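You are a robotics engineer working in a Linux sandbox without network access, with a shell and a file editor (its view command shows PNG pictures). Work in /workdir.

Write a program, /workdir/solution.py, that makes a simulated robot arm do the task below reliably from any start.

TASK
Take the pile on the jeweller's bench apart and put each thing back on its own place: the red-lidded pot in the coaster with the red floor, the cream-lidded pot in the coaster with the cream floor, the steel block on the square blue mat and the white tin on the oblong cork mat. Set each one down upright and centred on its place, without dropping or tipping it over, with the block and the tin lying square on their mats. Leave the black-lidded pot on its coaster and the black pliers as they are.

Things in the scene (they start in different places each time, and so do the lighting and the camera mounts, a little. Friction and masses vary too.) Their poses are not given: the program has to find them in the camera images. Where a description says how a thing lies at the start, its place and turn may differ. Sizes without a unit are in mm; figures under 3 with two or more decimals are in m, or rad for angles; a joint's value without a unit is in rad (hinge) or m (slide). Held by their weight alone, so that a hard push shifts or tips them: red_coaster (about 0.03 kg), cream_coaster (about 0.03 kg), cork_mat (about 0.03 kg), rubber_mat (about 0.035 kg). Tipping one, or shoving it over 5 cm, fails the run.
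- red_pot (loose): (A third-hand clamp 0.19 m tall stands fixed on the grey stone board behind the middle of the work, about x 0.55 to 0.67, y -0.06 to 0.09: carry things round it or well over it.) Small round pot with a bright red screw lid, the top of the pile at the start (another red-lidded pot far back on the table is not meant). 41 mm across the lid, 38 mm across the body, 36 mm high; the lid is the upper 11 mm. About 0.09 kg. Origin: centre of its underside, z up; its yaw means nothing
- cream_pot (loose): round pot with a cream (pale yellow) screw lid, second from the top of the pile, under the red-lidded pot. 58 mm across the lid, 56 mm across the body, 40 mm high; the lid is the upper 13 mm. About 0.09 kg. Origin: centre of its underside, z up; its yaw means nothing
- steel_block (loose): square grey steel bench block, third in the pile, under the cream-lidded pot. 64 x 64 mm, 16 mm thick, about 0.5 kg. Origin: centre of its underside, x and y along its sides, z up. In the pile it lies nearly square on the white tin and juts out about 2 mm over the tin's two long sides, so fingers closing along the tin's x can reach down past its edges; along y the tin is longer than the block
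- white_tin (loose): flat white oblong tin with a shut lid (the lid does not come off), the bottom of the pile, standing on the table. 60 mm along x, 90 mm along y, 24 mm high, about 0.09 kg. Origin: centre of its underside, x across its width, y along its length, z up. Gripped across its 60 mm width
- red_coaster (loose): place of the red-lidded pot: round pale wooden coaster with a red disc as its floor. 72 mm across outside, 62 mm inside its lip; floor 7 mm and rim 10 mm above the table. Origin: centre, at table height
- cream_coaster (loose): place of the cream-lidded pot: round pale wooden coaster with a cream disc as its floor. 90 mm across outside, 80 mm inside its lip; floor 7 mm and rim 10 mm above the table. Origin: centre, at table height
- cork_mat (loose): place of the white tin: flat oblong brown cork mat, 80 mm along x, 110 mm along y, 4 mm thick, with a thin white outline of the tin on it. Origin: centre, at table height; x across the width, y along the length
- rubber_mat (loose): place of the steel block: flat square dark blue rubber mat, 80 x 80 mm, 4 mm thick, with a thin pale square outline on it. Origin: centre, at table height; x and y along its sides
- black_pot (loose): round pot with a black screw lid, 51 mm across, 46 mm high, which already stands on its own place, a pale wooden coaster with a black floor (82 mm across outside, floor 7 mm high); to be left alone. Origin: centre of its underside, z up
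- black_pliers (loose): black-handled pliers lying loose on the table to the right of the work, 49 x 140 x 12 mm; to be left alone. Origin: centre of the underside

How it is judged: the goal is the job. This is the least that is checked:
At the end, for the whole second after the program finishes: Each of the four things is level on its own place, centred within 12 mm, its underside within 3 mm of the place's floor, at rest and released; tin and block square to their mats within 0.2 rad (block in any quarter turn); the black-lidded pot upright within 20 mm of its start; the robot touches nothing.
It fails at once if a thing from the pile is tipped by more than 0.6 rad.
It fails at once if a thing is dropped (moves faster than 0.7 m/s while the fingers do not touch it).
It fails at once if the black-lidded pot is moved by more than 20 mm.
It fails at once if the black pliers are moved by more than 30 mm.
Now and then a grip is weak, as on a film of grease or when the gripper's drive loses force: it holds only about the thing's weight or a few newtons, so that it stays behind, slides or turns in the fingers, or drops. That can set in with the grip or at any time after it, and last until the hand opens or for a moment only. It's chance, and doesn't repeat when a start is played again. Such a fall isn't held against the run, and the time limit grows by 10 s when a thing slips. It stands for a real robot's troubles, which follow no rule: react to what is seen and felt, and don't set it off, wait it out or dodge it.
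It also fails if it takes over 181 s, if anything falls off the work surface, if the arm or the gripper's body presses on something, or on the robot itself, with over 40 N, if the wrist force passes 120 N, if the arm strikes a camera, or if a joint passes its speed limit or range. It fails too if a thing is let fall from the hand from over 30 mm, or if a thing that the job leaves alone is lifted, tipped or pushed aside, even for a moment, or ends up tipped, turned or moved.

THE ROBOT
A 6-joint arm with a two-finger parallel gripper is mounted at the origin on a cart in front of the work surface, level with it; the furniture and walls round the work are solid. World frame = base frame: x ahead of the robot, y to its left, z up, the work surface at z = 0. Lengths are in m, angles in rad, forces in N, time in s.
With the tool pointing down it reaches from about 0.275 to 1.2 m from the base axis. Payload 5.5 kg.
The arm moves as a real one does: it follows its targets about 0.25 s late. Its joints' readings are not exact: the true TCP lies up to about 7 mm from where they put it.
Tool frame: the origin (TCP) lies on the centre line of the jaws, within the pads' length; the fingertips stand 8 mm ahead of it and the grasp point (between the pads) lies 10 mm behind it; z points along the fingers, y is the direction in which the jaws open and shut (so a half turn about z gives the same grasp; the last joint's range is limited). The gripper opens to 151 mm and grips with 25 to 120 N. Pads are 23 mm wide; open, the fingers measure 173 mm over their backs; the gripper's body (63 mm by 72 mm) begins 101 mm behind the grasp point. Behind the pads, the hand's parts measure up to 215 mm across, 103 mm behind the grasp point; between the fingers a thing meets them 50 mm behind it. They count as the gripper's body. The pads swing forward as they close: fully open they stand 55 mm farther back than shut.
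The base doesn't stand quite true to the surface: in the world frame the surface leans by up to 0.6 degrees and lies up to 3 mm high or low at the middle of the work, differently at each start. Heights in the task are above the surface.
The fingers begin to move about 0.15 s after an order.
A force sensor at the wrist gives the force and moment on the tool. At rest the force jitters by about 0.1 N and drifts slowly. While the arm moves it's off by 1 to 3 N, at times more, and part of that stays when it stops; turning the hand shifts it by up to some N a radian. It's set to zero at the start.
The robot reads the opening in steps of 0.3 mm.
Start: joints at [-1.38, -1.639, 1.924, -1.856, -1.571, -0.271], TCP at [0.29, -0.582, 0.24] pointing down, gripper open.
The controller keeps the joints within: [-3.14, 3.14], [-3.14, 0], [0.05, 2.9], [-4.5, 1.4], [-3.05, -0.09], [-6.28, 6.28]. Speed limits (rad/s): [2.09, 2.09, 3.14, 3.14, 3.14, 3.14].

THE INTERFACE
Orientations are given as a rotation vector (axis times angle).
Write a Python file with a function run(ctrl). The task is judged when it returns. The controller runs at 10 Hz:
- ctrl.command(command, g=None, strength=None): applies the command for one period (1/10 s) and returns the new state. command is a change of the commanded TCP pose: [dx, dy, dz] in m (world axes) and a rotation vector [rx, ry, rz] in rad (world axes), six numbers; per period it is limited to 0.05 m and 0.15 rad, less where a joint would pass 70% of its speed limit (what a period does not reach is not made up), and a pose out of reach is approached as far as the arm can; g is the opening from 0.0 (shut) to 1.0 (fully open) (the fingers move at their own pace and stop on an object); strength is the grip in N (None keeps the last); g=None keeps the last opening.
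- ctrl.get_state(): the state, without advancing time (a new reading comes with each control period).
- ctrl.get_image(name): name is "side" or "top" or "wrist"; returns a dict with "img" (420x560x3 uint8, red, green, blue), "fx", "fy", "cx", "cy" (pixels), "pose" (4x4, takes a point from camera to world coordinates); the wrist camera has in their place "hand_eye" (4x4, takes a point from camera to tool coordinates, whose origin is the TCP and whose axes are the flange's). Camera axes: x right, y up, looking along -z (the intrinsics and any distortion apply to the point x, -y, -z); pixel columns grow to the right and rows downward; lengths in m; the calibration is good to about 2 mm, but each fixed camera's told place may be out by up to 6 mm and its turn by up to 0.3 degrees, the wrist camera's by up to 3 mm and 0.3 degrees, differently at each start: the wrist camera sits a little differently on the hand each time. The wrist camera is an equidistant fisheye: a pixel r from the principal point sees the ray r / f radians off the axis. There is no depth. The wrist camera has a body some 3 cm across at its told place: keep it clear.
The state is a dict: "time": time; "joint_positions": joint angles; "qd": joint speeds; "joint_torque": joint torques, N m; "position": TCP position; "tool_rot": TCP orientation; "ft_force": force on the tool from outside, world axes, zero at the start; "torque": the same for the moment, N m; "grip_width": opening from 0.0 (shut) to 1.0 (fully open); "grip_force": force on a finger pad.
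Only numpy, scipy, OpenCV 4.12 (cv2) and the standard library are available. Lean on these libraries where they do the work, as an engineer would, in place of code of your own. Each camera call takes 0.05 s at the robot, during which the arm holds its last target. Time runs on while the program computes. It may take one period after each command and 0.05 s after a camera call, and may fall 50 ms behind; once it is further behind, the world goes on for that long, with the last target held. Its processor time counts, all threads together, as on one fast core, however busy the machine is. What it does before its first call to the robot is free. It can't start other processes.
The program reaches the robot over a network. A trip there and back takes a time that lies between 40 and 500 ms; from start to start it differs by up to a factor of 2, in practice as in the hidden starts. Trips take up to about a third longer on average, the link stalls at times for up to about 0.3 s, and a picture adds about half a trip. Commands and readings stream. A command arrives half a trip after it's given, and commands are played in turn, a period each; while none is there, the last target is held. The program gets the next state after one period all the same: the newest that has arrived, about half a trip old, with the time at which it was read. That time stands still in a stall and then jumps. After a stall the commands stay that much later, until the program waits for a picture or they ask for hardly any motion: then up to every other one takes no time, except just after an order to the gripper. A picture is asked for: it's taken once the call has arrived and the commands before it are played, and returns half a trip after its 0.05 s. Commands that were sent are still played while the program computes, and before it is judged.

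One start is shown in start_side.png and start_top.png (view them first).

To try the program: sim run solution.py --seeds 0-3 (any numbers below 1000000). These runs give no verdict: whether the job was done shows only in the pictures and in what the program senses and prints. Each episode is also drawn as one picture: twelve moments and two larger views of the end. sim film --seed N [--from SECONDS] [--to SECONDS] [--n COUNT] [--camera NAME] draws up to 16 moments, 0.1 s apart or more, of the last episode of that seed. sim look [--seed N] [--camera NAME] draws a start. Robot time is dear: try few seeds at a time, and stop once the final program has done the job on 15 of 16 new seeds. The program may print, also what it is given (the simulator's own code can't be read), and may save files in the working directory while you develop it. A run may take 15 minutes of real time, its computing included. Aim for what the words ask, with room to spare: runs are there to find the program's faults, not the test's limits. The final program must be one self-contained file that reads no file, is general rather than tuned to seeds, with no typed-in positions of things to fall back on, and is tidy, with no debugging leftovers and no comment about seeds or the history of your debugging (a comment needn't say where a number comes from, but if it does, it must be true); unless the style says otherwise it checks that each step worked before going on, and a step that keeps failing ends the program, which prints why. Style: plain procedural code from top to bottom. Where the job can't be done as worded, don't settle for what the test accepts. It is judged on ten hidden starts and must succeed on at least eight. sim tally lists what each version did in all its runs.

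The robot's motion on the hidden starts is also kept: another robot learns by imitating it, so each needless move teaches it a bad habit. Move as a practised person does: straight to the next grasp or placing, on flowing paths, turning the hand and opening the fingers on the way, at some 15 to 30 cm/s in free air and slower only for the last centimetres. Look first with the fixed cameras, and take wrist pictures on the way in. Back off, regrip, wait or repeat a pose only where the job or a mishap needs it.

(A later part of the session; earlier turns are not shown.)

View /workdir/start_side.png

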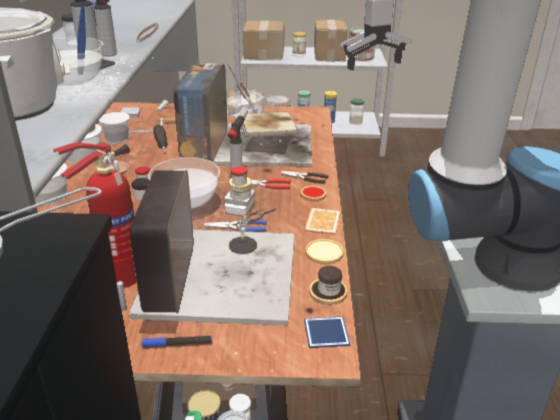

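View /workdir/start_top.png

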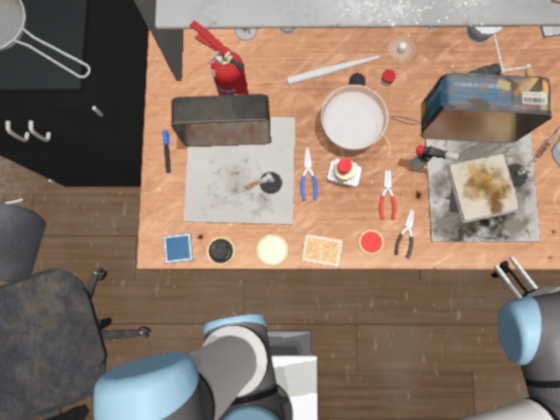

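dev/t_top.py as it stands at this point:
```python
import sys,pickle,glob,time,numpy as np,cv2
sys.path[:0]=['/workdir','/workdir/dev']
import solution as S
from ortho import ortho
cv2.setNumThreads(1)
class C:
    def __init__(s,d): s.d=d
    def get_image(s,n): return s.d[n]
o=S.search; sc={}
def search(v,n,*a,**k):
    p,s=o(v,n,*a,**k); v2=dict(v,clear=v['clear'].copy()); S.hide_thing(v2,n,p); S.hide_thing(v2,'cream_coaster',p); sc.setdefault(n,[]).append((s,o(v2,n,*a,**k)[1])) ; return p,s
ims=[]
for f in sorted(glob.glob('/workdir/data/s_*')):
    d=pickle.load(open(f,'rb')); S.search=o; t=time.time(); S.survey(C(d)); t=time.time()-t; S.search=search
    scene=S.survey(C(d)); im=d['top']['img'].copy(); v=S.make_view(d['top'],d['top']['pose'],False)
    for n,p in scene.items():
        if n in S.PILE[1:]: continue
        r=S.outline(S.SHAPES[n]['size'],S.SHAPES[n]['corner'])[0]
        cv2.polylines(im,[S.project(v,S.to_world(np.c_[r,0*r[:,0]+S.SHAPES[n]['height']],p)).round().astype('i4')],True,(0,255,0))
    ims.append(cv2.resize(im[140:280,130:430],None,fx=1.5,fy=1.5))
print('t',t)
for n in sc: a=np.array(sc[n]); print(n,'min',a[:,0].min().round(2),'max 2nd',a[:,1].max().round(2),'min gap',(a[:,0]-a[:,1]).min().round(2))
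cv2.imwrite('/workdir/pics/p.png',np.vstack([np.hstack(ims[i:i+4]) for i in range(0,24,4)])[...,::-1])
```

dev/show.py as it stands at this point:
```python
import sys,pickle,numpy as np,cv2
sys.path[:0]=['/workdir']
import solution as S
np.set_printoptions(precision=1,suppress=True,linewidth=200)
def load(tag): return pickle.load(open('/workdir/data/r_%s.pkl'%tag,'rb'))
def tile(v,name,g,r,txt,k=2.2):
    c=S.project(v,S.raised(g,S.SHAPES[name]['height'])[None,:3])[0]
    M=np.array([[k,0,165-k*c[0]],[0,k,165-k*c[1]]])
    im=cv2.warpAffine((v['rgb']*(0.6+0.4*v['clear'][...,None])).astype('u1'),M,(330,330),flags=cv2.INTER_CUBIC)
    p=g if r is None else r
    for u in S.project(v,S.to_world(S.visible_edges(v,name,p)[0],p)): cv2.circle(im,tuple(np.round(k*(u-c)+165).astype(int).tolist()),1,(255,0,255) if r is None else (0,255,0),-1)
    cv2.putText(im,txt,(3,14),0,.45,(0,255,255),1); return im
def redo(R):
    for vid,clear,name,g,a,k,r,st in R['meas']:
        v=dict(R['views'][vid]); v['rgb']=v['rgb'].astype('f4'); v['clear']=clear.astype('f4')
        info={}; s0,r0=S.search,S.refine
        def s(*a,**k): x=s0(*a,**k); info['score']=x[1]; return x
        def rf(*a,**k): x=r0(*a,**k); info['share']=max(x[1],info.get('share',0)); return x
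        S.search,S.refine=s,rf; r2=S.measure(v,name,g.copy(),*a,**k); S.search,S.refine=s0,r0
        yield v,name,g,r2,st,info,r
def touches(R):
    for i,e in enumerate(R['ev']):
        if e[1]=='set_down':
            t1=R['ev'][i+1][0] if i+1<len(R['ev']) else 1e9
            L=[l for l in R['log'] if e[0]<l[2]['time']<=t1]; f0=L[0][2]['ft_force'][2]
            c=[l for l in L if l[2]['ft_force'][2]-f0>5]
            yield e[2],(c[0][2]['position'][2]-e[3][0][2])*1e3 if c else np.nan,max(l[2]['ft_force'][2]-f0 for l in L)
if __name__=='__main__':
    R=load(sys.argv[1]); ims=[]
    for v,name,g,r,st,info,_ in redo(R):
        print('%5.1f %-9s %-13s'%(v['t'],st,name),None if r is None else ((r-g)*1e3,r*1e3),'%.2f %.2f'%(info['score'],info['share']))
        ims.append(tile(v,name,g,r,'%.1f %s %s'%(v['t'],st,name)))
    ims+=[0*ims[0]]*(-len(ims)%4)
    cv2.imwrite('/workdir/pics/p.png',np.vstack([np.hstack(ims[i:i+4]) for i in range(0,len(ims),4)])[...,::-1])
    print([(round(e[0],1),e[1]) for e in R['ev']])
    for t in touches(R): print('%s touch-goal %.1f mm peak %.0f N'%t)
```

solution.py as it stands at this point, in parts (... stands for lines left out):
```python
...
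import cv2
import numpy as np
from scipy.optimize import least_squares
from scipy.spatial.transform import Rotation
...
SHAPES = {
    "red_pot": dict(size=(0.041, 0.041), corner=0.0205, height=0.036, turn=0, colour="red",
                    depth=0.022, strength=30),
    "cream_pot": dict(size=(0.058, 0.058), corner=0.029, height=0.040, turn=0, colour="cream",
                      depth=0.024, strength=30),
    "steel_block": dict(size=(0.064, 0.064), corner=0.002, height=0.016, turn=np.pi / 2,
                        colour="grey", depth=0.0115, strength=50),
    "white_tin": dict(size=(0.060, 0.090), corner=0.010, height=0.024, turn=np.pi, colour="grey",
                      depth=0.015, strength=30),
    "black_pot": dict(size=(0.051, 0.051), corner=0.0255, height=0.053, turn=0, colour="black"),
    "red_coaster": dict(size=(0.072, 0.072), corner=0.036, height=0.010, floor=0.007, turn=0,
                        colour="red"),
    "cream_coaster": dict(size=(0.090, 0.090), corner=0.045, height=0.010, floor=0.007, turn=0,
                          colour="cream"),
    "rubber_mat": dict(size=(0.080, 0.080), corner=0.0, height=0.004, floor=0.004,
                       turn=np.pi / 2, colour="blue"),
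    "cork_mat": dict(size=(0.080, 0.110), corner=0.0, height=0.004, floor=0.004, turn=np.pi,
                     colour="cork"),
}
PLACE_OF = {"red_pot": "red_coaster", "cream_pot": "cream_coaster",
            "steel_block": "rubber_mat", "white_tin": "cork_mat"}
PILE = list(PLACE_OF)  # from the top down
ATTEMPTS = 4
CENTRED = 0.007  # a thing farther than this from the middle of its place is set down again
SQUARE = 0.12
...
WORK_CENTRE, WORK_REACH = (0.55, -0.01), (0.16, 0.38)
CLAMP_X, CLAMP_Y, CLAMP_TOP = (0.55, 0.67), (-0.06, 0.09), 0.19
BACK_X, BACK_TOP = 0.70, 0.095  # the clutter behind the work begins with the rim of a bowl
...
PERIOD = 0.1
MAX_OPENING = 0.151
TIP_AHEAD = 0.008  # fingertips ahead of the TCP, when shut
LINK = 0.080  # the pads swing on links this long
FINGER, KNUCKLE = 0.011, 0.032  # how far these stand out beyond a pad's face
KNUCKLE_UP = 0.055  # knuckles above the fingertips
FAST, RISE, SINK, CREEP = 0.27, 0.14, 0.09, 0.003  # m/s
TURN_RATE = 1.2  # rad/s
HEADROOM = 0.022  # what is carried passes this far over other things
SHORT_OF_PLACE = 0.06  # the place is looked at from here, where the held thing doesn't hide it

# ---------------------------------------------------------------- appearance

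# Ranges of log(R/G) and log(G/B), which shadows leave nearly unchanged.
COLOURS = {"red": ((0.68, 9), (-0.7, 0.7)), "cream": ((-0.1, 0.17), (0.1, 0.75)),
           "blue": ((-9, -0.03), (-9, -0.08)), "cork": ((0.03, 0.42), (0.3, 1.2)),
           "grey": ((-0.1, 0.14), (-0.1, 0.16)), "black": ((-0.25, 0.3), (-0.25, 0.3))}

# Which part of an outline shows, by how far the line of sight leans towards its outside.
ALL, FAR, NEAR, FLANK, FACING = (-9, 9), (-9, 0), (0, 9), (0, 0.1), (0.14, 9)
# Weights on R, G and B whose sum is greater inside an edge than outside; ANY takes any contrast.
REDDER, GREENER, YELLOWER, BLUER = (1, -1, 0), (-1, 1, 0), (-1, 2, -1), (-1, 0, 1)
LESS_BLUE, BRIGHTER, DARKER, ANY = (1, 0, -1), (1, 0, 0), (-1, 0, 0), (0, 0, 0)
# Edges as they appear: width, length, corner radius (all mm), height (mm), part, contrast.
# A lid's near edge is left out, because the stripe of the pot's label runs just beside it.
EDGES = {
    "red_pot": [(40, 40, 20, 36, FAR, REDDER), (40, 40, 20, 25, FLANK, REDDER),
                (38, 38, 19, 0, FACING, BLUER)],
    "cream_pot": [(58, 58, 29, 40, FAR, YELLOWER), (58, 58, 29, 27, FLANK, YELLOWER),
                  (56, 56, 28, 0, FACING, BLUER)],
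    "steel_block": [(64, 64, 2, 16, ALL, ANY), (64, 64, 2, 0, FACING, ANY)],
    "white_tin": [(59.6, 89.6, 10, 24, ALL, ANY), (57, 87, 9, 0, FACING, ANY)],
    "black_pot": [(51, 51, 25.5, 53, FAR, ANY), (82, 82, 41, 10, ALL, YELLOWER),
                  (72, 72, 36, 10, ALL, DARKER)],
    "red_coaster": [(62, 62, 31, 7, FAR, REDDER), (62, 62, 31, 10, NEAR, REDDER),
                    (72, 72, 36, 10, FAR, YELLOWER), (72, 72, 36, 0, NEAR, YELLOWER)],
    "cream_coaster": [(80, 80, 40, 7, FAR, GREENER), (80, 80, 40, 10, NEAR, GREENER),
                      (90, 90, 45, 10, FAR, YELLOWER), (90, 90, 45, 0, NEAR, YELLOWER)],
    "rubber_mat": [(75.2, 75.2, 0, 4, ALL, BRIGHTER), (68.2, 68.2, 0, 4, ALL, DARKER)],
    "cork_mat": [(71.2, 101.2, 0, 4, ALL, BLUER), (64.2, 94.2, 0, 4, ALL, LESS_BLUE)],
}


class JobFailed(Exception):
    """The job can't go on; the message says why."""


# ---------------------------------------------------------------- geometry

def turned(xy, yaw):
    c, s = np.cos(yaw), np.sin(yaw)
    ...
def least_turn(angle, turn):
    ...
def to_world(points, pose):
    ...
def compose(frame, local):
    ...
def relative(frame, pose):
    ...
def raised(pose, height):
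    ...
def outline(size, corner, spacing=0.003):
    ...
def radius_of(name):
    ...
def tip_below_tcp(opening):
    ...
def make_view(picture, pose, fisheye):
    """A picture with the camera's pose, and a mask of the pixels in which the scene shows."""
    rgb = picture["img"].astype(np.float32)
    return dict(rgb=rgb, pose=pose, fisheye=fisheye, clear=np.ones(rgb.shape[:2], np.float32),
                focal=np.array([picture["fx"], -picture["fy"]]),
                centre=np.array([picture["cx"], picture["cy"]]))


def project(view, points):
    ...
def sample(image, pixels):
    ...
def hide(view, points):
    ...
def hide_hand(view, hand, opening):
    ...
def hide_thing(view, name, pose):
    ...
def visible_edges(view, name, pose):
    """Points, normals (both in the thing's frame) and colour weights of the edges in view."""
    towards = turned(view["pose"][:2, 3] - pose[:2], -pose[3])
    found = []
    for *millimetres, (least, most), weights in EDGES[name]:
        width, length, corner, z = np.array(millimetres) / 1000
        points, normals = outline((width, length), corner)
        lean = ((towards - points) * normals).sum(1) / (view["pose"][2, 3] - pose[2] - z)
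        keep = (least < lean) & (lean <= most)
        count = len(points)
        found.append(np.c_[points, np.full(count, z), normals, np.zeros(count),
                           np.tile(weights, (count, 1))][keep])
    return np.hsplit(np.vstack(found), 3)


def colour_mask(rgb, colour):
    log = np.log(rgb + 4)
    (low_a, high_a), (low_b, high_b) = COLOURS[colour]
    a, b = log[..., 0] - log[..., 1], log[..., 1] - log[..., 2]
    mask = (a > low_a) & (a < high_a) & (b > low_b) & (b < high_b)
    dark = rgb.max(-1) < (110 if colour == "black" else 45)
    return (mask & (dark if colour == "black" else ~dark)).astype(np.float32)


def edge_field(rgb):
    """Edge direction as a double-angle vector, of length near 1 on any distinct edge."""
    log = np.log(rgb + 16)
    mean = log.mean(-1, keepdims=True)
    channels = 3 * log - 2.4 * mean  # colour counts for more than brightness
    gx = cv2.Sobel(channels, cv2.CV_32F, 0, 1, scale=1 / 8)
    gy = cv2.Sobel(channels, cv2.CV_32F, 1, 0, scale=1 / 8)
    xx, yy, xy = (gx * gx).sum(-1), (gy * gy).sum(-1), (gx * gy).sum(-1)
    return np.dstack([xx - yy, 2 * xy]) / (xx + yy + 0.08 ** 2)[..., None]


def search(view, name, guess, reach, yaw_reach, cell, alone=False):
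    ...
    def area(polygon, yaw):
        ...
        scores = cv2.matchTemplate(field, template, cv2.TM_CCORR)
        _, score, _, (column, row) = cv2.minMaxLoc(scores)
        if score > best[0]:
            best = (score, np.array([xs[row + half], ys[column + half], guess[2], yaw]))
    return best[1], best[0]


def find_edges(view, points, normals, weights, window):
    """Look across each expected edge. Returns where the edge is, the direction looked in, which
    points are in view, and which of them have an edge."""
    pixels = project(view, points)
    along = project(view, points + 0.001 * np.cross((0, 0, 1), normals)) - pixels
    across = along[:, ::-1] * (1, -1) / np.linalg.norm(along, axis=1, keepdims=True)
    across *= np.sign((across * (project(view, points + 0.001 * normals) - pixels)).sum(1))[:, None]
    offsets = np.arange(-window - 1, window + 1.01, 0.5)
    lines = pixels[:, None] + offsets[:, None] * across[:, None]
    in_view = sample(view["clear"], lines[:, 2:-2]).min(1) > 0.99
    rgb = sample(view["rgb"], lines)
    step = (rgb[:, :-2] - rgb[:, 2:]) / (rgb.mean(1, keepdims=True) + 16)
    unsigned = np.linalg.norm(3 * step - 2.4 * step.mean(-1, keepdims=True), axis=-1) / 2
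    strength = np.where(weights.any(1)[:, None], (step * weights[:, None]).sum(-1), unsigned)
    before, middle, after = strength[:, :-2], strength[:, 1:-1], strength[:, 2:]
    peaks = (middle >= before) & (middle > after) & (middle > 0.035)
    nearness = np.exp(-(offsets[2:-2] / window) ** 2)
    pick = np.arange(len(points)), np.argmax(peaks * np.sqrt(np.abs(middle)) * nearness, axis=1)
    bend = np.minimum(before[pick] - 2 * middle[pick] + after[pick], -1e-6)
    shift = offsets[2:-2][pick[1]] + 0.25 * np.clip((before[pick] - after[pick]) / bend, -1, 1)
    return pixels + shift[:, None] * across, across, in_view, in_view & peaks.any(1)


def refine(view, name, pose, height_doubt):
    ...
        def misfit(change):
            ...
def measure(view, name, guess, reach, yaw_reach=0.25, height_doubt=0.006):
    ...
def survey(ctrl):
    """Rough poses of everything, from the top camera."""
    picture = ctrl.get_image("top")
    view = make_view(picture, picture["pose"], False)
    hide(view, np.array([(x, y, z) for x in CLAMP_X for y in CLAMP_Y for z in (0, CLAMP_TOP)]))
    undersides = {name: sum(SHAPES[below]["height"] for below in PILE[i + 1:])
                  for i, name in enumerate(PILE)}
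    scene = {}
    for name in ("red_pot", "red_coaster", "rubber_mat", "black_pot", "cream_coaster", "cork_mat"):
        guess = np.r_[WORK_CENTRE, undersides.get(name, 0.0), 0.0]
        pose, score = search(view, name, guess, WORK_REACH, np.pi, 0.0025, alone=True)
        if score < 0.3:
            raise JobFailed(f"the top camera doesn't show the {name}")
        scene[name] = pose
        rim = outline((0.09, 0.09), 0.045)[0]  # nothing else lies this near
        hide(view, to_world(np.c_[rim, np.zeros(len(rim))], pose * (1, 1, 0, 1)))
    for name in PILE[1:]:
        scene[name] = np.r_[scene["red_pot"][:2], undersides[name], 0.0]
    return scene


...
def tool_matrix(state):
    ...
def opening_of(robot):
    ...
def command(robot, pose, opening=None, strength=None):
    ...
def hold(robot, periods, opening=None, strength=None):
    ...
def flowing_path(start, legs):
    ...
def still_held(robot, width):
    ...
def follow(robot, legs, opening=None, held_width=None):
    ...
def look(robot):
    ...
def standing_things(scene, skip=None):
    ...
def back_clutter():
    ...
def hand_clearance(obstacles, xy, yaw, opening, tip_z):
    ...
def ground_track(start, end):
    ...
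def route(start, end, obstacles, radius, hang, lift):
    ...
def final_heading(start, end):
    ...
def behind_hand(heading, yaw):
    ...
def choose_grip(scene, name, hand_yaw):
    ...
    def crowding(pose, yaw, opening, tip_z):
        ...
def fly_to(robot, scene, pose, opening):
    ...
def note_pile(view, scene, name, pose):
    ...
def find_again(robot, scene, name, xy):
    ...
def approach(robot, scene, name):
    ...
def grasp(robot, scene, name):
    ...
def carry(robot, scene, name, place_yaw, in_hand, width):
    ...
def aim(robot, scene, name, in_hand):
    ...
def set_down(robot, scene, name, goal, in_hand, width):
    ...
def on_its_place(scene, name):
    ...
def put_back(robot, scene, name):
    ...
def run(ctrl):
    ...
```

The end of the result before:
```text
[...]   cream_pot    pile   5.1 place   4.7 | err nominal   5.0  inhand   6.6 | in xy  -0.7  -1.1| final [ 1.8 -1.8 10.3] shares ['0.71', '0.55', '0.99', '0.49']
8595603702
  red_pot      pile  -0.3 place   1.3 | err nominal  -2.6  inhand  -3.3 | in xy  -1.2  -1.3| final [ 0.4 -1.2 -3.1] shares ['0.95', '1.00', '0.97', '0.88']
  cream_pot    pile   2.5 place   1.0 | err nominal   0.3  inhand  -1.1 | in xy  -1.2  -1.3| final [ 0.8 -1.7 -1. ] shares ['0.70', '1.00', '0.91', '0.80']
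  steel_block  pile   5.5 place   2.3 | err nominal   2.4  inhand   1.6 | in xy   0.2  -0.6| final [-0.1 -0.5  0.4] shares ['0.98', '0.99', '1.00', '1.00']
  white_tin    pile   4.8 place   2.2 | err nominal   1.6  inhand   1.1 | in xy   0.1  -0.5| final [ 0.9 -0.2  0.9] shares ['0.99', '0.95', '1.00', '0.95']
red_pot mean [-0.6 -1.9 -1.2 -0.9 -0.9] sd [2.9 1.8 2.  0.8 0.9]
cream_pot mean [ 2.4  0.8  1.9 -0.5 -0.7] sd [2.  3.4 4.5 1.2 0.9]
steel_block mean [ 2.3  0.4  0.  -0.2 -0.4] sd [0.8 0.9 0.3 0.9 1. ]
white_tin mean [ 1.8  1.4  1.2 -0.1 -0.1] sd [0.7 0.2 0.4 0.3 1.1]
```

```bash
cd /workdir; cat > dev/h.py <<'E'
import sys,glob,time,numpy as np,cv2
sys.path[:0]=['/workdir','/workdir/dev']
import solution as S, show
ims=[]
for f in sorted(glob.glob('/workdir/data/r_*.pkl'))[-8:]:
    R=show.load(f[-14:-4]); M=[m for m in show.redo(R) if m[4]=='approach']
    ref={m[1]:m[3] for m in M[::-1]}
    print('ref block',ref.get('steel_block',0*ref['red_pot'])*1e3,'tin',ref.get('white_tin',0*ref['red_pot'])*1e3)
    for v,n,g,r,st,info,_ in M[:2]:
        S.hide_thing(v,n,r)
        if n=='red_pot':
            c,_=S.search(v,'cream_pot',r-(0,0,.04,0),.014,0,.001); S.hide_thing(v,'cream_pot',c)
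        else: c=r
        t=time.time()
        b,sb=S.search(v,'steel_block',np.r_[c[:2],c[2]-.016,0],.014,np.pi,.001); b,shb=S.refine(v,'steel_block',b,.006)
        tt=[S.search(v,'white_tin',b+(0,0,-.024,k*np.pi/2),.014,.17,.001) for k in (0,1)]
        print('  ',n,b*1e3,'%.2f %.2f'%(sb,shb),'tin',[(round(x[0][3],2),round(x[1],2)) for x in tt],'%.2f'%(time.time()-t))
        ims.append(show.tile(v,'steel_block',b,b,n))
ims+=[0*ims[0]]*(-len(ims)%4)
cv2.imwrite('/workdir/pics/p.png',np.vstack([np.hstack(ims[i:i+4]) for i in range(0,len(ims),4)])[...,::-1])
E
python3 dev/h.py
```

View /workdir/pics/p.png

```text
ref block [454.3 135.3  27.7 288.3] tin [453.7 139.    3.1 288.8]
   red_pot [456.7 124.6  28.9 285.8] 0.38 0.78 tin [(np.float64(0.29), 0.34), (np.float64(1.86), 0.34)] 0.13
   cream_pot [457.2 124.4  28.5 287.2] 0.37 0.79 tin [(np.float64(0.29), 0.37), (np.float64(1.86), 0.34)] 0.12
ref block [ 455.  -319.2   23.4  135.7] tin [ 458.7 -321.6    0.3  170.5]
   red_pot [ 454.5 -331.9   17.1  164.1] 0.18 0.70 tin [(np.float64(0.16), 0.3), (np.float64(1.73), 0.18)] 0.11
   cream_pot [ 453.  -309.3   24.1  172. ] 0.30 0.73 tin [(np.float64(0.17), 0.45), (np.float64(1.74), 0.25)] 0.12
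ref block [  628.1  -245.4    27.1 -1488.1] tin [  631.7  -244.1     3.  -1469. ]
   red_pot [ 628.3 -245.2   28.6   87.3] 0.25 0.78 tin [(np.float64(0.25), 0.27), (np.float64(1.58), 0.33)] 0.12
   cream_pot [ 627.7 -244.3   33.7   98. ] 0.25 0.73 tin [(np.float64(0.1), 0.29), (np.float64(1.67), 0.37)] 0.13
ref block [ 0. -0.  0.  0.] tin [ 0. -0.  0.  0.]
   red_pot [438.6 -38.2  41.6 -63.5] 0.29 0.92 tin [(np.float64(-0.06), 0.41), (np.float64(1.51), 0.34)] 0.12
   cream_pot [436.3 -48.2  27.  -71.1] 0.37 0.79 tin [(np.float64(-0.07), 0.38), (np.float64(1.5), 0.36)] 0.13
ref block [ 455.6 -316.8   29.5 -205.2] tin [ 456.7 -313.7    4.8 -222.3]
   red_pot [ 451.8 -326.    28.1 -220.7] 0.29 0.79 tin [(np.float64(-0.22), 0.34), (np.float64(1.35), 0.29)] 0.12
   cream_pot [ 458.3 -301.2   21.6 -207. ] 0.30 0.79 tin [(np.float64(-0.21), 0.38), (np.float64(1.36), 0.33)] 0.12
```

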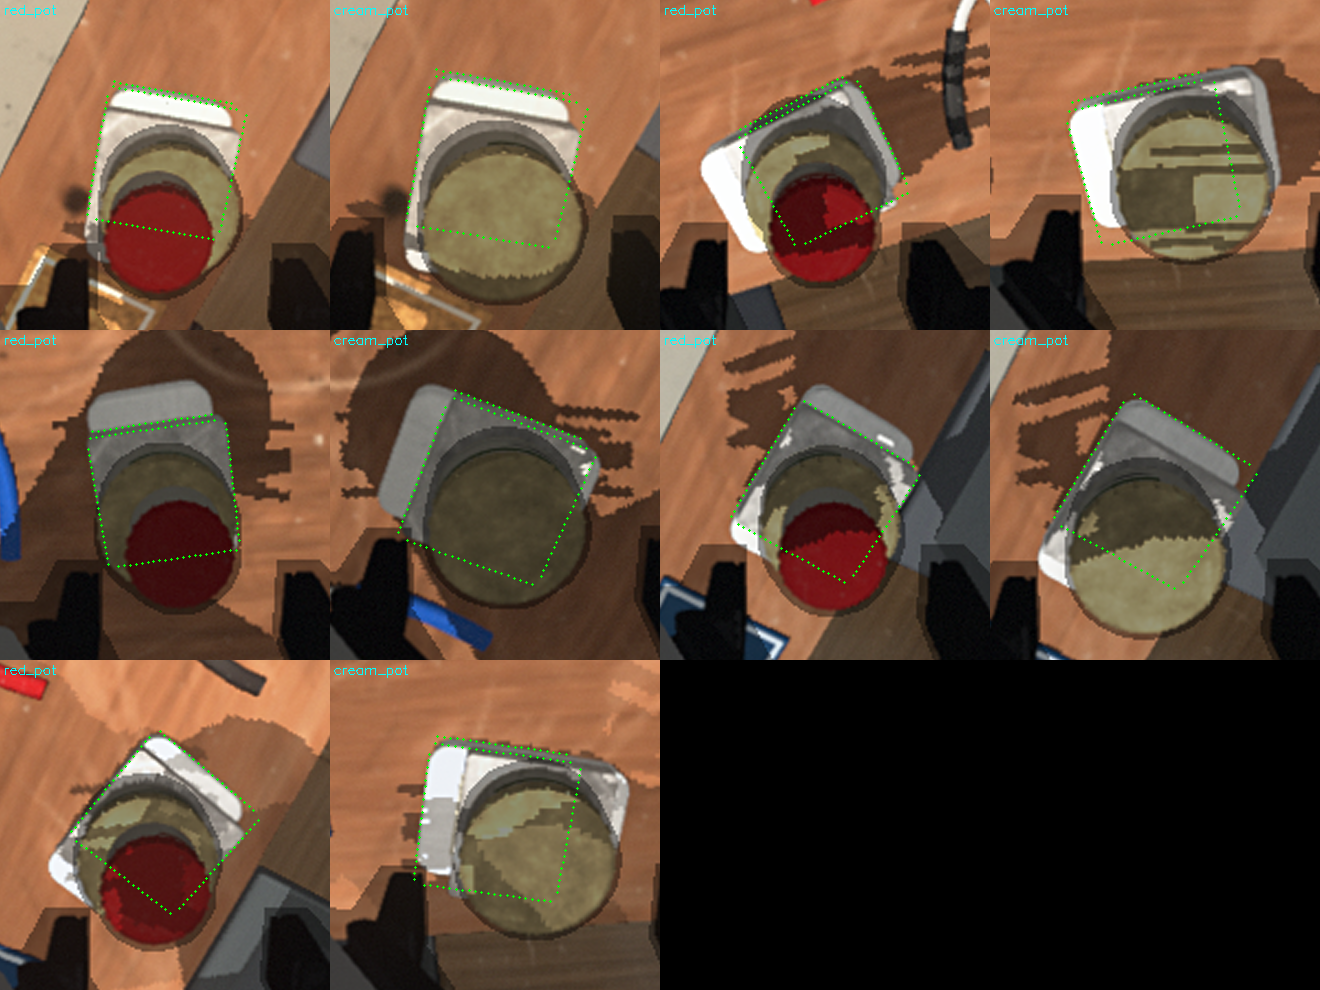

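```bash
cd /workdir; cat > dev/i.py <<'E'
import sys,glob,time,numpy as np,cv2
sys.path[:0]=['/workdir','/workdir/dev']
import solution as S, show
ims=[]
for f in sorted(glob.glob('/workdir/data/r_*.pkl'))[-5:]:
    R=show.load(f[-14:-4])
    for v,n,g,r,st,info,_ in [m for m in show.redo(R) if 'coaster' in m[1]][:2]:
        k=3.6;c=S.project(v,S.raised(r,.01)[None,:3])[0]
        im=cv2.warpAffine((v['rgb']*(0.6+0.4*v['clear'][...,None])).astype('u1'),np.array([[k,0,220-k*c[0]],[0,k,220-k*c[1]]]),(440,440),flags=cv2.INTER_CUBIC)
        p,nr,w=S.visible_edges(v,n,r); fo,ac,iv,se=S.find_edges(v,S.to_world(p,r),S.to_world(nr,r*(0,0,0,1)),w,2.)
        res=((fo-S.project(v,S.to_world(p,r)))*ac).sum(1)
        for u,a,e in zip(fo[se],ac[se],res[se]):
            q=k*(u-c)+220; cv2.line(im,tuple(q.round().astype(int).tolist()),tuple((q+a*e*30).round().astype(int).tolist()),(0,255,0) if e>0 else (0,0,255),1)
        ims.append(im)
ims+=[0*ims[0]]*(-len(ims)%4)
cv2.imwrite('/workdir/pics/p.png',np.vstack([np.hstack(ims[i:i+4]) for i in range(0,len(ims),4)])[...,::-1])
E
python3 dev/i.py
```

View /workdir/pics/p.png

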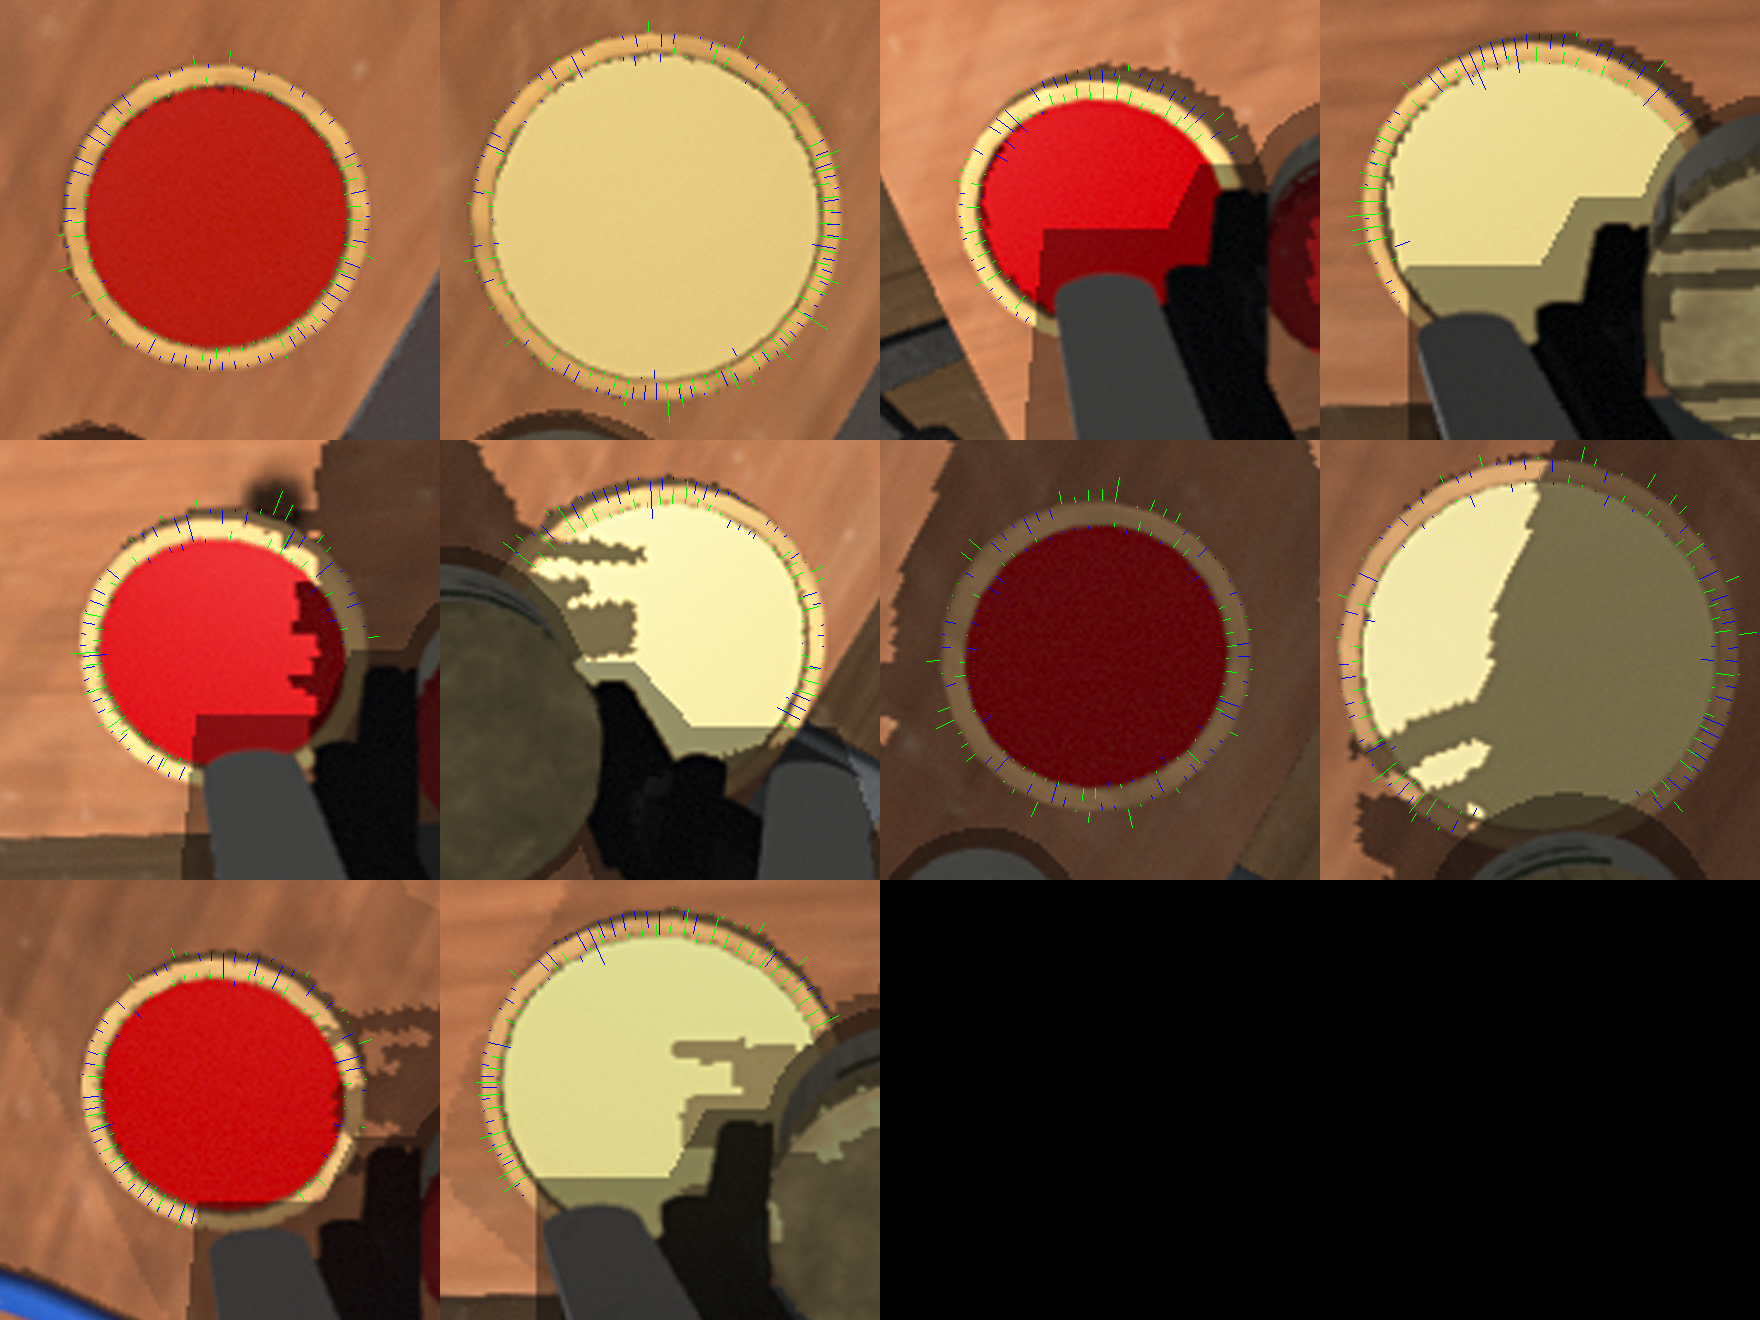

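```bash
cd /workdir; cat > dev/h.py <<'E'
import sys,glob,time,numpy as np,cv2
sys.path[:0]=['/workdir','/workdir/dev']
import solution as S, show
for f in sorted(glob.glob('/workdir/data/r_*.pkl')):
    R=show.load(f[-14:-4]); M=[m for m in show.redo(R) if m[4]=='approach']
    ref={m[1]:m[3] for m in M[::-1]}
    y=ref['white_tin'][3] if 'white_tin' in ref else -.065
    for v,n,g,r,st,info,_ in M[:3]:
        if n!='steel_block': S.hide_thing(v,n,r)
        if n=='red_pot': S.hide_thing(v,'cream_pot',r-(0,0,.04,0))
        z=r[2]-{'red_pot':.08,'cream_pot':.04,'steel_block':.024}[n]
        print(f[-14:-4],n,[' '.join('%.2f'%S.search(v,'white_tin',np.r_[r[:2],z,y+k*np.pi/2],.012,w,.0015,al)[1] for k,w in ((0,.17),(1,1.2))) for al in (False,True)])
E
python3 dev/h.py
```

```text
8360880480 red_pot ['0.26 0.27', '0.24 0.27']
8360880480 cream_pot ['0.39 0.32', '0.37 0.30']
8360880480 steel_block ['0.69 0.51', '0.63 0.43']
8595473272 red_pot ['0.46 0.27', '0.44 0.26']
8595473272 cream_pot ['0.44 0.25', '0.43 0.24']
8595473272 steel_block ['0.68 0.51', '0.62 0.37']
8595493699 red_pot ['0.37 0.19', '0.36 0.18']
8595493699 cream_pot ['0.42 0.20', '0.41 0.18']
8595493699 steel_block ['0.72 0.45', '0.67 0.37']
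8595513831 red_pot ['0.35 0.21', '0.34 0.14']
8595513831 cream_pot ['0.37 0.29', '0.35 0.21']
8595513831 cream_pot ['0.13 0.18', '0.13 0.18']
8595603702 red_pot ['0.36 0.23', '0.35 0.21']
8595603702 cream_pot ['0.40 0.18', '0.39 0.15']
8595603702 steel_block ['0.68 0.48', '0.63 0.38']
```

```bash
cd /workdir; cat > dev/j.py <<'E'
import sys,pickle,glob,time,numpy as np,cv2
sys.path[:0]=['/workdir','/workdir/dev']
import solution as S
np.set_printoptions(precision=2,suppress=True)
class C:
    def __init__(s,d): s.d=d
    def get_image(s,n): return s.d[n]
o=S.search
def search(v,n,*a,**k):
    p,s=o(v,n,*a,**k); v2=dict(v,clear=v['clear'].copy()); S.hide_thing(v2,n,p); S.hide_thing(v2,'cream_coaster',p); p2,s2=o(v2,n,*a,**k)
    if s-s2<.17 or s<.5:
        u=S.project(v,S.raised(p,S.SHAPES[n]['height'])[None,:3])[0].astype(int); c=v['rgb'][u[1]-3:u[1]+4,u[0]-3:u[0]+4].mean((0,1)); l=np.log(c+4)
        print(i,n,p,'%.2f'%s,p2,'%.2f'%s2,c.round(),l[:2]-l[1:])
    return p,s
S.search=search
for i,f in enumerate(sorted(glob.glob('/workdir/data/s_*'))): S.survey(C(pickle.load(open(f,'rb'))))
E
python3 dev/j.py
```

```text
0 red_coaster [ 0.45 -0.03  0.    0.  ] 0.70 [ 0.6  -0.26  0.    0.  ] 0.55 [222.  64.  64.] [ 1.2  -0.01]
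0 cork_mat [0.44 0.26 0.   0.  ] 0.55 [ 0.7   0.32  0.   -1.52] 0.47 [237. 192. 135.] [0.21 0.34]
1 red_coaster [ 0.45 -0.33  0.    0.  ] 0.69 [0.45 0.25 0.   0.  ] 0.55 [220.  63.  65.] [ 1.2  -0.03]
2 red_coaster [0.45 0.18 0.   0.  ] 0.67 [0.49 0.28 0.   0.  ] 0.52 [240. 104. 105.] [ 0.82 -0.01]
2 cork_mat [ 0.45 -0.19  0.    0.24] 0.47 [ 0.7   0.31  0.   -1.52] 0.29 [218. 176. 132.] [0.21 0.28]
3 red_coaster [0.48 0.3  0.   0.  ] 0.70 [ 0.45 -0.17  0.    0.  ] 0.55 [241.  99.  97.] [0.87 0.02]
4 red_coaster [ 0.44 -0.04  0.    0.  ] 0.68 [0.44 0.29 0.   0.  ] 0.55 [246. 101.  99.] [0.87 0.02]
6 red_coaster [0.44 0.1  0.   0.  ] 0.67 [ 0.44 -0.17  0.    0.  ] 0.51 [232.  97.  95.] [0.85 0.02]
8 red_coaster [0.44 0.11 0.   0.  ] 0.71 [ 0.44 -0.32  0.    0.  ] 0.55 [251. 107. 103.] [0.83 0.03]
9 red_coaster [ 0.58 -0.24  0.    0.  ] 0.69 [ 0.44 -0.17  0.    0.  ] 0.54 [248. 100.  99.] [0.89 0.01]
9 cork_mat [ 0.46 -0.03  0.    0.16] 0.45 [ 0.71  0.32  0.   -1.52] 0.28 [251. 214. 159.] [0.16 0.29]
10 red_pot [ 0.45 -0.16  0.08  0.  ] 0.81 [ 0.43 -0.03  0.08  0.  ] 0.67 [218.  70.  72.] [ 1.1  -0.02]
12 red_coaster [0.45 0.12 0.   0.  ] 0.64 [0.46 0.24 0.   0.  ] 0.55 [241.  93.  93.] [ 0.93 -0.  ]
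12 cork_mat [ 0.61 -0.24  0.    0.  ] 0.47 [ 0.71  0.32  0.   -1.52] 0.29 [249. 206. 158.] [0.19 0.26]
13 red_coaster [ 0.47 -0.32  0.    0.  ] 0.65 [ 0.61 -0.24  0.    0.  ] 0.50 [235. 102.  99.] [0.81 0.03]
13 cork_mat [ 0.46  0.12  0.   -0.08] 0.47 [ 0.71  0.32  0.   -1.52] 0.28 [230. 193. 144.] [0.17 0.29]
14 red_coaster [0.5  0.29 0.   0.  ] 0.70 [0.45 0.1  0.   0.  ] 0.56 [218.  53.  55.] [ 1.36 -0.04]
15 red_coaster [ 0.45 -0.05  0.    0.  ] 0.61 [0.45 0.11 0.   0.  ] 0.47 [250. 120. 113.] [0.72 0.06]
15 black_pot [0.45 0.11 0.   0.  ] 0.42 [0.45 0.23 0.   0.  ] 0.38 [123. 105.  93.] [0.15 0.12]
15 cork_mat [ 0.45 -0.16  0.    0.24] 0.45 [ 0.7   0.32  0.   -1.52] 0.27 [245. 204. 153.] [0.18 0.28]
16 red_coaster [ 0.53 -0.28  0.    0.  ] 0.71 [ 0.45 -0.06  0.    0.  ] 0.56 [245.  84.  84.] [1.04 0.  ]
16 cork_mat [ 0.65 -0.29  0.    0.32] 0.47 [ 0.7   0.31  0.   -1.52] 0.29 [233. 193. 144.] [0.19 0.29]
17 red_coaster [ 0.46 -0.18  0.    0.  ] 0.68 [ 0.44 -0.32  0.    0.  ] 0.52 [220.  83.  76.] [0.95 0.08]
17 cork_mat [ 0.7   0.32  0.   -1.52] 0.45 [ 0.44  0.23  0.   -0.24] 0.44 [193. 137.  98.] [0.34 0.32]
18 red_coaster [ 0.48 -0.18  0.    0.  ] 0.69 [ 0.57 -0.26  0.    0.  ] 0.54 [226.  75.  75.] [1.06 0.  ]
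20 red_coaster [0.45 0.14 0.   0.  ] 0.65 [ 0.45 -0.05  0.    0.  ] 0.51 [224.  88.  81.] [0.9  0.08]
20 cork_mat [ 0.66 -0.26  0.    0.08] 0.47 [ 0.64 -0.13  0.    1.52] 0.28 [234. 194. 146.] [0.19 0.27]
22 red_coaster [ 0.45 -0.33  0.    0.  ] 0.72 [0.44 0.24 0.   0.  ] 0.55 [251.  87.  88.] [ 1.03 -0.  ]
23 cork_mat [ 0.45  0.1   0.   -0.08] 0.53 [ 0.71  0.31  0.   -1.52] 0.43 [199. 162. 109.] [0.2  0.38]
```

```bash
cd /workdir; python3 - <<'E'
s=open('solution.py').read()
def rep(a,b):
    global s
    assert s.count(a)==1,(a,s.count(a)); s=s.replace(a,b)
def between(a,b,new):
    global s
    i=s.index(a); j=s.index(b,i); s=s[:i]+new+s[j:]
between('def edge_field(','def find_edges(','''def edge_field(rgb, weights):
    """A vector per pixel, of length near 1 on any distinct edge. It points down the gradient of the
    weighted colours; for ANY it gives the gradient's direction as a double angle."""
    log = np.log(rgb + 16)
    if any(weights):
        channels = log @ np.float32(weights)
    else:
        channels = 3 * log - 2.4 * log.mean(-1, keepdims=True)  # colour counts more than brightness
    gx = cv2.Sobel(channels, cv2.CV_32F, 0, 1, scale=1 / 8)
    gy = cv2.Sobel(channels, cv2.CV_32F, 1, 0, scale=1 / 8)
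    if any(weights):
        return -np.dstack([gx, gy]) / np.sqrt(gx * gx + gy * gy + 0.05 ** 2)[..., None]
    xx, yy, xy = (gx * gx).sum(-1), (gy * gy).sum(-1), (gx * gy).sum(-1)
    return np.dstack([xx - yy, 2 * xy]) / (xx + yy + 0.08 ** 2)[..., None]


def footprint(name, yaw, margin, cell, half):
    """The thing's outline, grown by `margin` and filled, on a square of 2 * half + 1 cells."""
    shape = SHAPES[name]
    rim = outline(np.add(shape["size"], 2 * margin), max(shape["corner"] + margin, 0.0))[0]
    cells = np.round(turned(rim, yaw)[:, ::-1] / cell).astype(np.int32) + half
    return cv2.fillConvexPoly(np.zeros((2 * half + 1, 2 * half + 1), np.float32), cells, 1.0)


def search(view, name, guess, reach, yaw_reach, cell, alone=False):
    """Match edges and colour on a plan view round `guess`. Returns the best pose and its score.
    With `alone`, the thing's colour counts against it outside its outline."""
    shape, camera = SHAPES[name], view["pose"][:3, 3]
    level = guess[2] + shape["height"]
    half = int((radius_of(name) + 0.018) / cell)
    steps = (np.broadcast_to(reach, 2) / cell).astype(int)
    xs, ys = (guess[i] + cell * np.arange(-steps[i] - half, steps[i] + half + 1) for i in (0, 1))
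    pixels = project(view, np.stack(np.meshgrid(xs, ys, [level], indexing="ij"), -1)[:, :, 0])
    rgb = sample(view["rgb"], pixels)
    clear = cv2.erode(sample(view["clear"], pixels), None)
    coloured = colour_mask(rgb, shape["colour"]) * clear
    contrasts = {max(edge[-1], tuple(-w for w in edge[-1])) for edge in EDGES[name]}
    fields = {contrast: cv2.GaussianBlur(edge_field(rgb, contrast) * clear[..., None], (0, 0), 0.7)
              for contrast in contrasts}
    count = int(min(yaw_reach, shape["turn"] / 2) / YAW_STEP)
    best_pose, best_score = guess, -1.0
    for yaw in guess[3] + YAW_STEP * np.arange(-count, count + 1):
        face = footprint(name, yaw, -0.004, cell, half)
        template = face / face.sum()
        if alone:
            ring = footprint(name, yaw, 0.01, cell, half) - footprint(name, yaw, 0.0, cell, half)
            template -= ring / ring.sum()
        scores = 0.3 * cv2.matchTemplate(coloured, template, cv2.TM_CCORR)
        pose = np.r_[guess[:3], yaw]
        points, normals, weights = visible_edges(view, name, pose)
        rays = to_world(points, pose) - camera
        on_plan = camera[:2] + rays[:, :2] * ((level - camera[2]) / rays[:, 2:]) - pose[:2]
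        cells = np.clip(np.round(on_plan / cell).astype(int) + half, 0, 2 * half)
        for contrast, field in fields.items():
            sign = (weights == contrast).all(1) * 1.0 - (weights == np.negative(contrast)).all(1) * any(contrast)
            angle = (np.arctan2(normals[:, 1], normals[:, 0]) + yaw) * (1 if any(contrast) else 2)
            template = np.zeros((*face.shape, 2), np.float32)
            np.add.at(template, tuple(cells.T), np.c_[sign * np.cos(angle), sign * np.sin(angle)])
            scores += 0.7 / len(points) * cv2.matchTemplate(field, template, cv2.TM_CCORR)
        _, score, _, (column, row) = cv2.minMaxLoc(scores)
        if score > best_score:
            best_pose, best_score = np.array([xs[row + half], ys[column + half], guess[2], yaw]), score
    return best_pose, best_score


''')
rep("# Which part of an outline shows","YAW_STEP = 0.1  # of the search\n\n# Which part of an outline shows")
rep('''COLOURS = {"red": ((0.68, 9)''','''COLOURS = {"red": ((0.64, 9)''')
rep("(110 if colour","(135 if colour")
rep('''"black_pot": [(51, 51, 25.5, 53, FAR, ANY), (82, 82, 41, 10, ALL, YELLOWER),
                  (72, 72, 36, 10, ALL, DARKER)],''','''"black_pot": [(82, 82, 41, 10, ALL, YELLOWER), (72, 72, 36, 10, ALL, DARKER)],''')
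rep('''[(40, 40, 20, 36, FAR, REDDER), (40, 40, 20, 25, FLANK, REDDER),
                (38, 38, 19, 0, FACING, BLUER)]''','''[(39.6, 39.6, 19.8, 36, FAR, REDDER), (39.6, 39.6, 19.8, 25, FLANK, REDDER),
                (37.6, 37.6, 18.8, 0, FACING, BLUER)]''')
rep("(72, 72, 36, 10, FAR, YELLOWER), (72, 72, 36, 0, NEAR, YELLOWER)","(71.4, 71.4, 35.7, 10, FAR, YELLOWER), (71.4, 71.4, 35.7, 2, NEAR, YELLOWER)")
rep("(90, 90, 45, 10, FAR, YELLOWER), (90, 90, 45, 0, NEAR, YELLOWER)","(89.4, 89.4, 44.7, 10, FAR, YELLOWER), (89.4, 89.4, 44.7, 2, NEAR, YELLOWER)")
open('solution.py','w').write(s)
E
python3 dev/j.py; python3 dev/t_top.py; python3 dev/ev.py
```

```text
0 rubber_mat [ 0.47 -0.27  0.   -0.2 ] 0.39 [ 0.6  -0.26  0.    0.1 ] 0.14 [ 78. 116. 141.] [-0.37 -0.19]
0 cork_mat [ 0.45  0.26  0.   -0.1 ] 0.31 [0.49 0.04 0.   0.  ] 0.19 [238. 193. 136.] [0.2  0.34]
1 rubber_mat [ 0.45  0.1   0.   -0.1 ] 0.42 [ 0.65 -0.28  0.   -0.2 ] 0.18 [104. 139. 165.] [-0.28 -0.17]
1 cork_mat [ 0.65 -0.27  0.   -0.2 ] 0.41 [ 0.62 -0.13  0.   -1.5 ] 0.13 [215. 176. 130.] [0.19 0.3 ]
2 rubber_mat [ 0.44 -0.05  0.   -0.1 ] 0.42 [ 0.44 -0.17  0.    0.3 ] 0.15 [133. 163. 187.] [-0.2  -0.14]
2 cork_mat [ 0.45 -0.18  0.    0.3 ] 0.33 [ 0.64 -0.13  0.   -1.5 ] 0.13 [216. 174. 131.] [0.21 0.28]
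4 rubber_mat [ 0.45  0.1   0.   -0.3 ] 0.28 [ 0.63 -0.14  0.    0.6 ] 0.11 [109. 147. 173.] [-0.29 -0.16]
8360880480
  red_pot      pile   0.5 place   3.1 | err nominal   nan  inhand   nan | in xy   1.4   1.0| final [ 1.6 -1.6 -3.6] shares ['0.89', '1.00', '1.00', '0.93']
  cream_pot    pile   3.7 place   4.2 | err nominal  -0.7  inhand  -4.4 | in xy  -1.7   1.0| final [ 0.3  0.4 -3.3] shares ['0.67', '1.00', '0.99', '0.82']
  steel_block  pile   3.7 place   2.5 | err nominal   1.3  inhand  -0.0 | in xy  -1.3   1.3| final [-0.   1.1  0.1] shares ['0.98', '1.00', '1.00', '0.98']
  white_tin    pile   3.1 place   2.1 | err nominal   1.0  inhand   1.8 | in xy  -0.3   1.8| final [2.  0.2 1.3] shares ['0.96', '0.95', '1.00', '0.97']
8595473272
  red_pot      pile  -3.6 place   4.0 | err nominal  -4.4  inhand  -1.3 | in xy  -1.6  -1.5| final [-0.8  3.  -0.6] shares ['0.97', '1.00', '0.97', '0.83']
  cream_pot    pile  -0.2 place   1.1 | err nominal  -0.1  inhand  -2.6 | in xy  -0.3  -1.6| final [ 0.4 -0.6 -2.6] shares ['0.66', '1.00', '0.95', '0.75']
  steel_block  pile  -0.6 place   0.1 | err nominal   3.5  inhand   0.8 | in xy   1.0  -1.3| final [-0.5  0.3 -0.1] shares ['0.88', '1.00', '1.00', '0.89']
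  white_tin    pile   0.3 place   1.1 | err nominal   1.7  inhand   1.4 | in xy   0.1  -1.1| final [ 0.9 -0.5  0.8] shares ['0.99', '0.98', '1.00', '0.97']
8595493699
  red_pot      pile   1.5 place   1.6 | err nominal   3.0  inhand  -4.3 | in xy  -0.3  -1.0| final [-0.2  0.3 -2.2] shares ['0.97', '1.00', '0.97', '0.87']
  cream_pot    pile   2.2 place  -1.1 | err nominal   0.3  inhand  -1.8 | in xy   1.6  -0.5| final [-1.1 -0.1 -1.6] shares ['0.73', '0.97', '1.00', '0.78']
  steel_block  pile   3.3 place  -1.4 | err nominal   2.2  inhand  -0.8 | in xy  -0.7  -1.1| final [-0.3  0.5 -0.4] shares ['0.75', '0.81', '1.00', '0.89']
  white_tin    pile   3.0 place  -1.8 | err nominal   2.9  inhand   1.6 | in xy  -0.4  -0.5| final [ 0.4 -0.1  1.9] shares ['0.85', '0.74', '1.00', '0.78']
8595513831
  red_pot      pile   4.0 place   3.8 | err nominal   0.7  inhand  -2.4 | in xy  -0.5  -1.4| final [ 1.  -0.5 -1.7] shares ['1.00', '1.00', '0.99', '0.84']
  cream_pot    pile   5.1 place   5.6 | err nominal   4.0  inhand   5.7 | in xy  -0.7  -1.1| final [ 1.7 -1.7  9.4] shares ['0.71', '0.55', '1.00', '0.49']
8595603702
  red_pot      pile   1.9 place   2.9 | err nominal  -2.0  inhand  -3.1 | in xy  -0.4  -1.2| final [ 0.6 -1.2 -3.2] shares ['0.92', '1.00', '0.95', '0.85']
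  cream_pot    pile   2.5 place   3.8 | err nominal  -2.5  inhand  -3.9 | in xy  -1.2  -1.3| final [-0.  -1.  -3.8] shares ['0.70', '1.00', '0.97', '0.80']
  steel_block  pile   5.5 place   2.3 | err nominal   2.4  inhand   1.6 | in xy   0.2  -0.6| final [-0.1 -0.5  0.4] shares ['0.98', '0.99', '1.00', '1.00']
  white_tin    pile   4.8 place   2.2 | err nominal   1.6  inhand   1.1 | in xy   0.1  -0.5| final [ 0.9 -0.2  0.9] shares ['0.99', '0.95', '1.00', '0.95']
red_pot mean [-0.7 -2.8 -2.3 -0.3 -0.8] sd [2.8 1.1 1.1 1.  0.9]
cream_pot mean [ 0.2 -1.4 -0.4 -0.5 -0.7] sd [2.2 3.7 4.9 1.2 0.9]
steel_block mean [ 2.3  0.4  0.  -0.2 -0.4] sd [0.8 0.9 0.3 0.9 1. ]
white_tin mean [ 1.8  1.4  1.2 -0.1 -0.1] sd [0.7 0.2 0.4 0.3 1.1]
Traceback (most recent call last):
  File "/workdir/dev/j.py", line 16, in <module>
    for i,f in enumerate(sorted(glob.glob('/workdir/data/s_*'))): S.survey(C(pickle.load(open(f,'rb'))))
                                                                  ~~~~~~~~^^^^^^^^^^^^^^^^^^^^^^^^^^^^^^
  File "/workdir/solution.py", line 357, in survey
    raise JobFailed(f"the top camera doesn't show the {name}")
solution.JobFailed: the top camera doesn't show the rubber_mat
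Traceback (most recent call last):
  File "/workdir/dev/t_top.py", line 14, in <module>
    d=pickle.load(open(f,'rb')); S.search=o; t=time.time(); S.survey(C(d)); t=time.time()-t; S.search=search
                                                            ~~~~~~~~^^^^^^
  File "/workdir/solution.py", line 357, in survey
    raise JobFailed(f"the top camera doesn't show the {name}")
solution.JobFailed: the top camera doesn't show the rubber_mat
```

```bash
cd /workdir; python3 - <<'E'
s=open('solution.py').read()
def rep(a,b):
    global s
    assert s.count(a)==1,(a,s.count(a)); s=s.replace(a,b)
rep('''(64.2, 94.2, 0, 4, ALL, LESS_BLUE)],
}
''','''(64.2, 94.2, 0, 4, ALL, LESS_BLUE)],
}
# In the top camera's coarser picture the thin lines on the mats blur.
TOP_EDGES = dict(EDGES, rubber_mat=[(79, 79, 0, 4, ALL, BLUER)],
                 cork_mat=[(75, 105, 0, 4, ALL, BLUER), (61, 91, 0, 4, ALL, LESS_BLUE)])
''')
rep("weights in EDGES[name]:","weights in view[\"edges\"][name]:")
rep("for edge in EDGES[name]}","for edge in view[\"edges\"][name]}")
rep("fisheye=fisheye, clear","fisheye=fisheye, edges=EDGES if fisheye else TOP_EDGES,\n                clear")
rep("if score < 0.3:","if score < 0.25:")
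rep("(71.4, 71.4, 35.7, 10, FAR, YELLOWER), (71.4, 71.4, 35.7, 2,","(71.6, 71.6, 35.8, 10, FAR, YELLOWER), (71.6, 71.6, 35.8, 2,")
rep("(89.4, 89.4, 44.7, 10, FAR, YELLOWER), (89.4, 89.4, 44.7, 2,","(89.7, 89.7, 44.85, 10, FAR, YELLOWER), (89.7, 89.7, 44.85, 2,")
open('solution.py','w').write(s)
t=open('dev/show.py').read()
t=t.replace("v=dict(R['views'][vid]);","v=dict(R['views'][vid],edges=S.EDGES);")
open('dev/show.py','w').write(t)
E
python3 dev/j.py; python3 dev/t_top.py
```

```text
6 cream_coaster [ 0.44 -0.33  0.    0.  ] 0.43 [ 0.45 -0.01  0.    0.  ] 0.19 [234. 231. 211.] [0.01 0.09]
14 red_pot [ 0.44 -0.03  0.08  0.  ] 0.71 [0.49 0.26 0.08 0.  ] 0.57 [230.  78.  78.] [ 1.06 -0.01]
17 cork_mat [ 0.45  0.23  0.   -0.3 ] 0.45 [ 0.71  0.24  0.   -1.4 ] 0.23 [225. 179. 126.] [0.22 0.34]
t 0.3925776481628418
red_pot min 0.71 max 2nd 0.63 min gap 0.14
red_coaster min 0.51 max 2nd 0.16 min gap 0.36
rubber_mat min 0.83 max 2nd 0.46 min gap 0.39
black_pot min 0.55 max 2nd 0.25 min gap 0.36
cream_coaster min 0.43 max 2nd 0.32 min gap 0.18
cork_mat min 0.45 max 2nd 0.25 min gap 0.21
```

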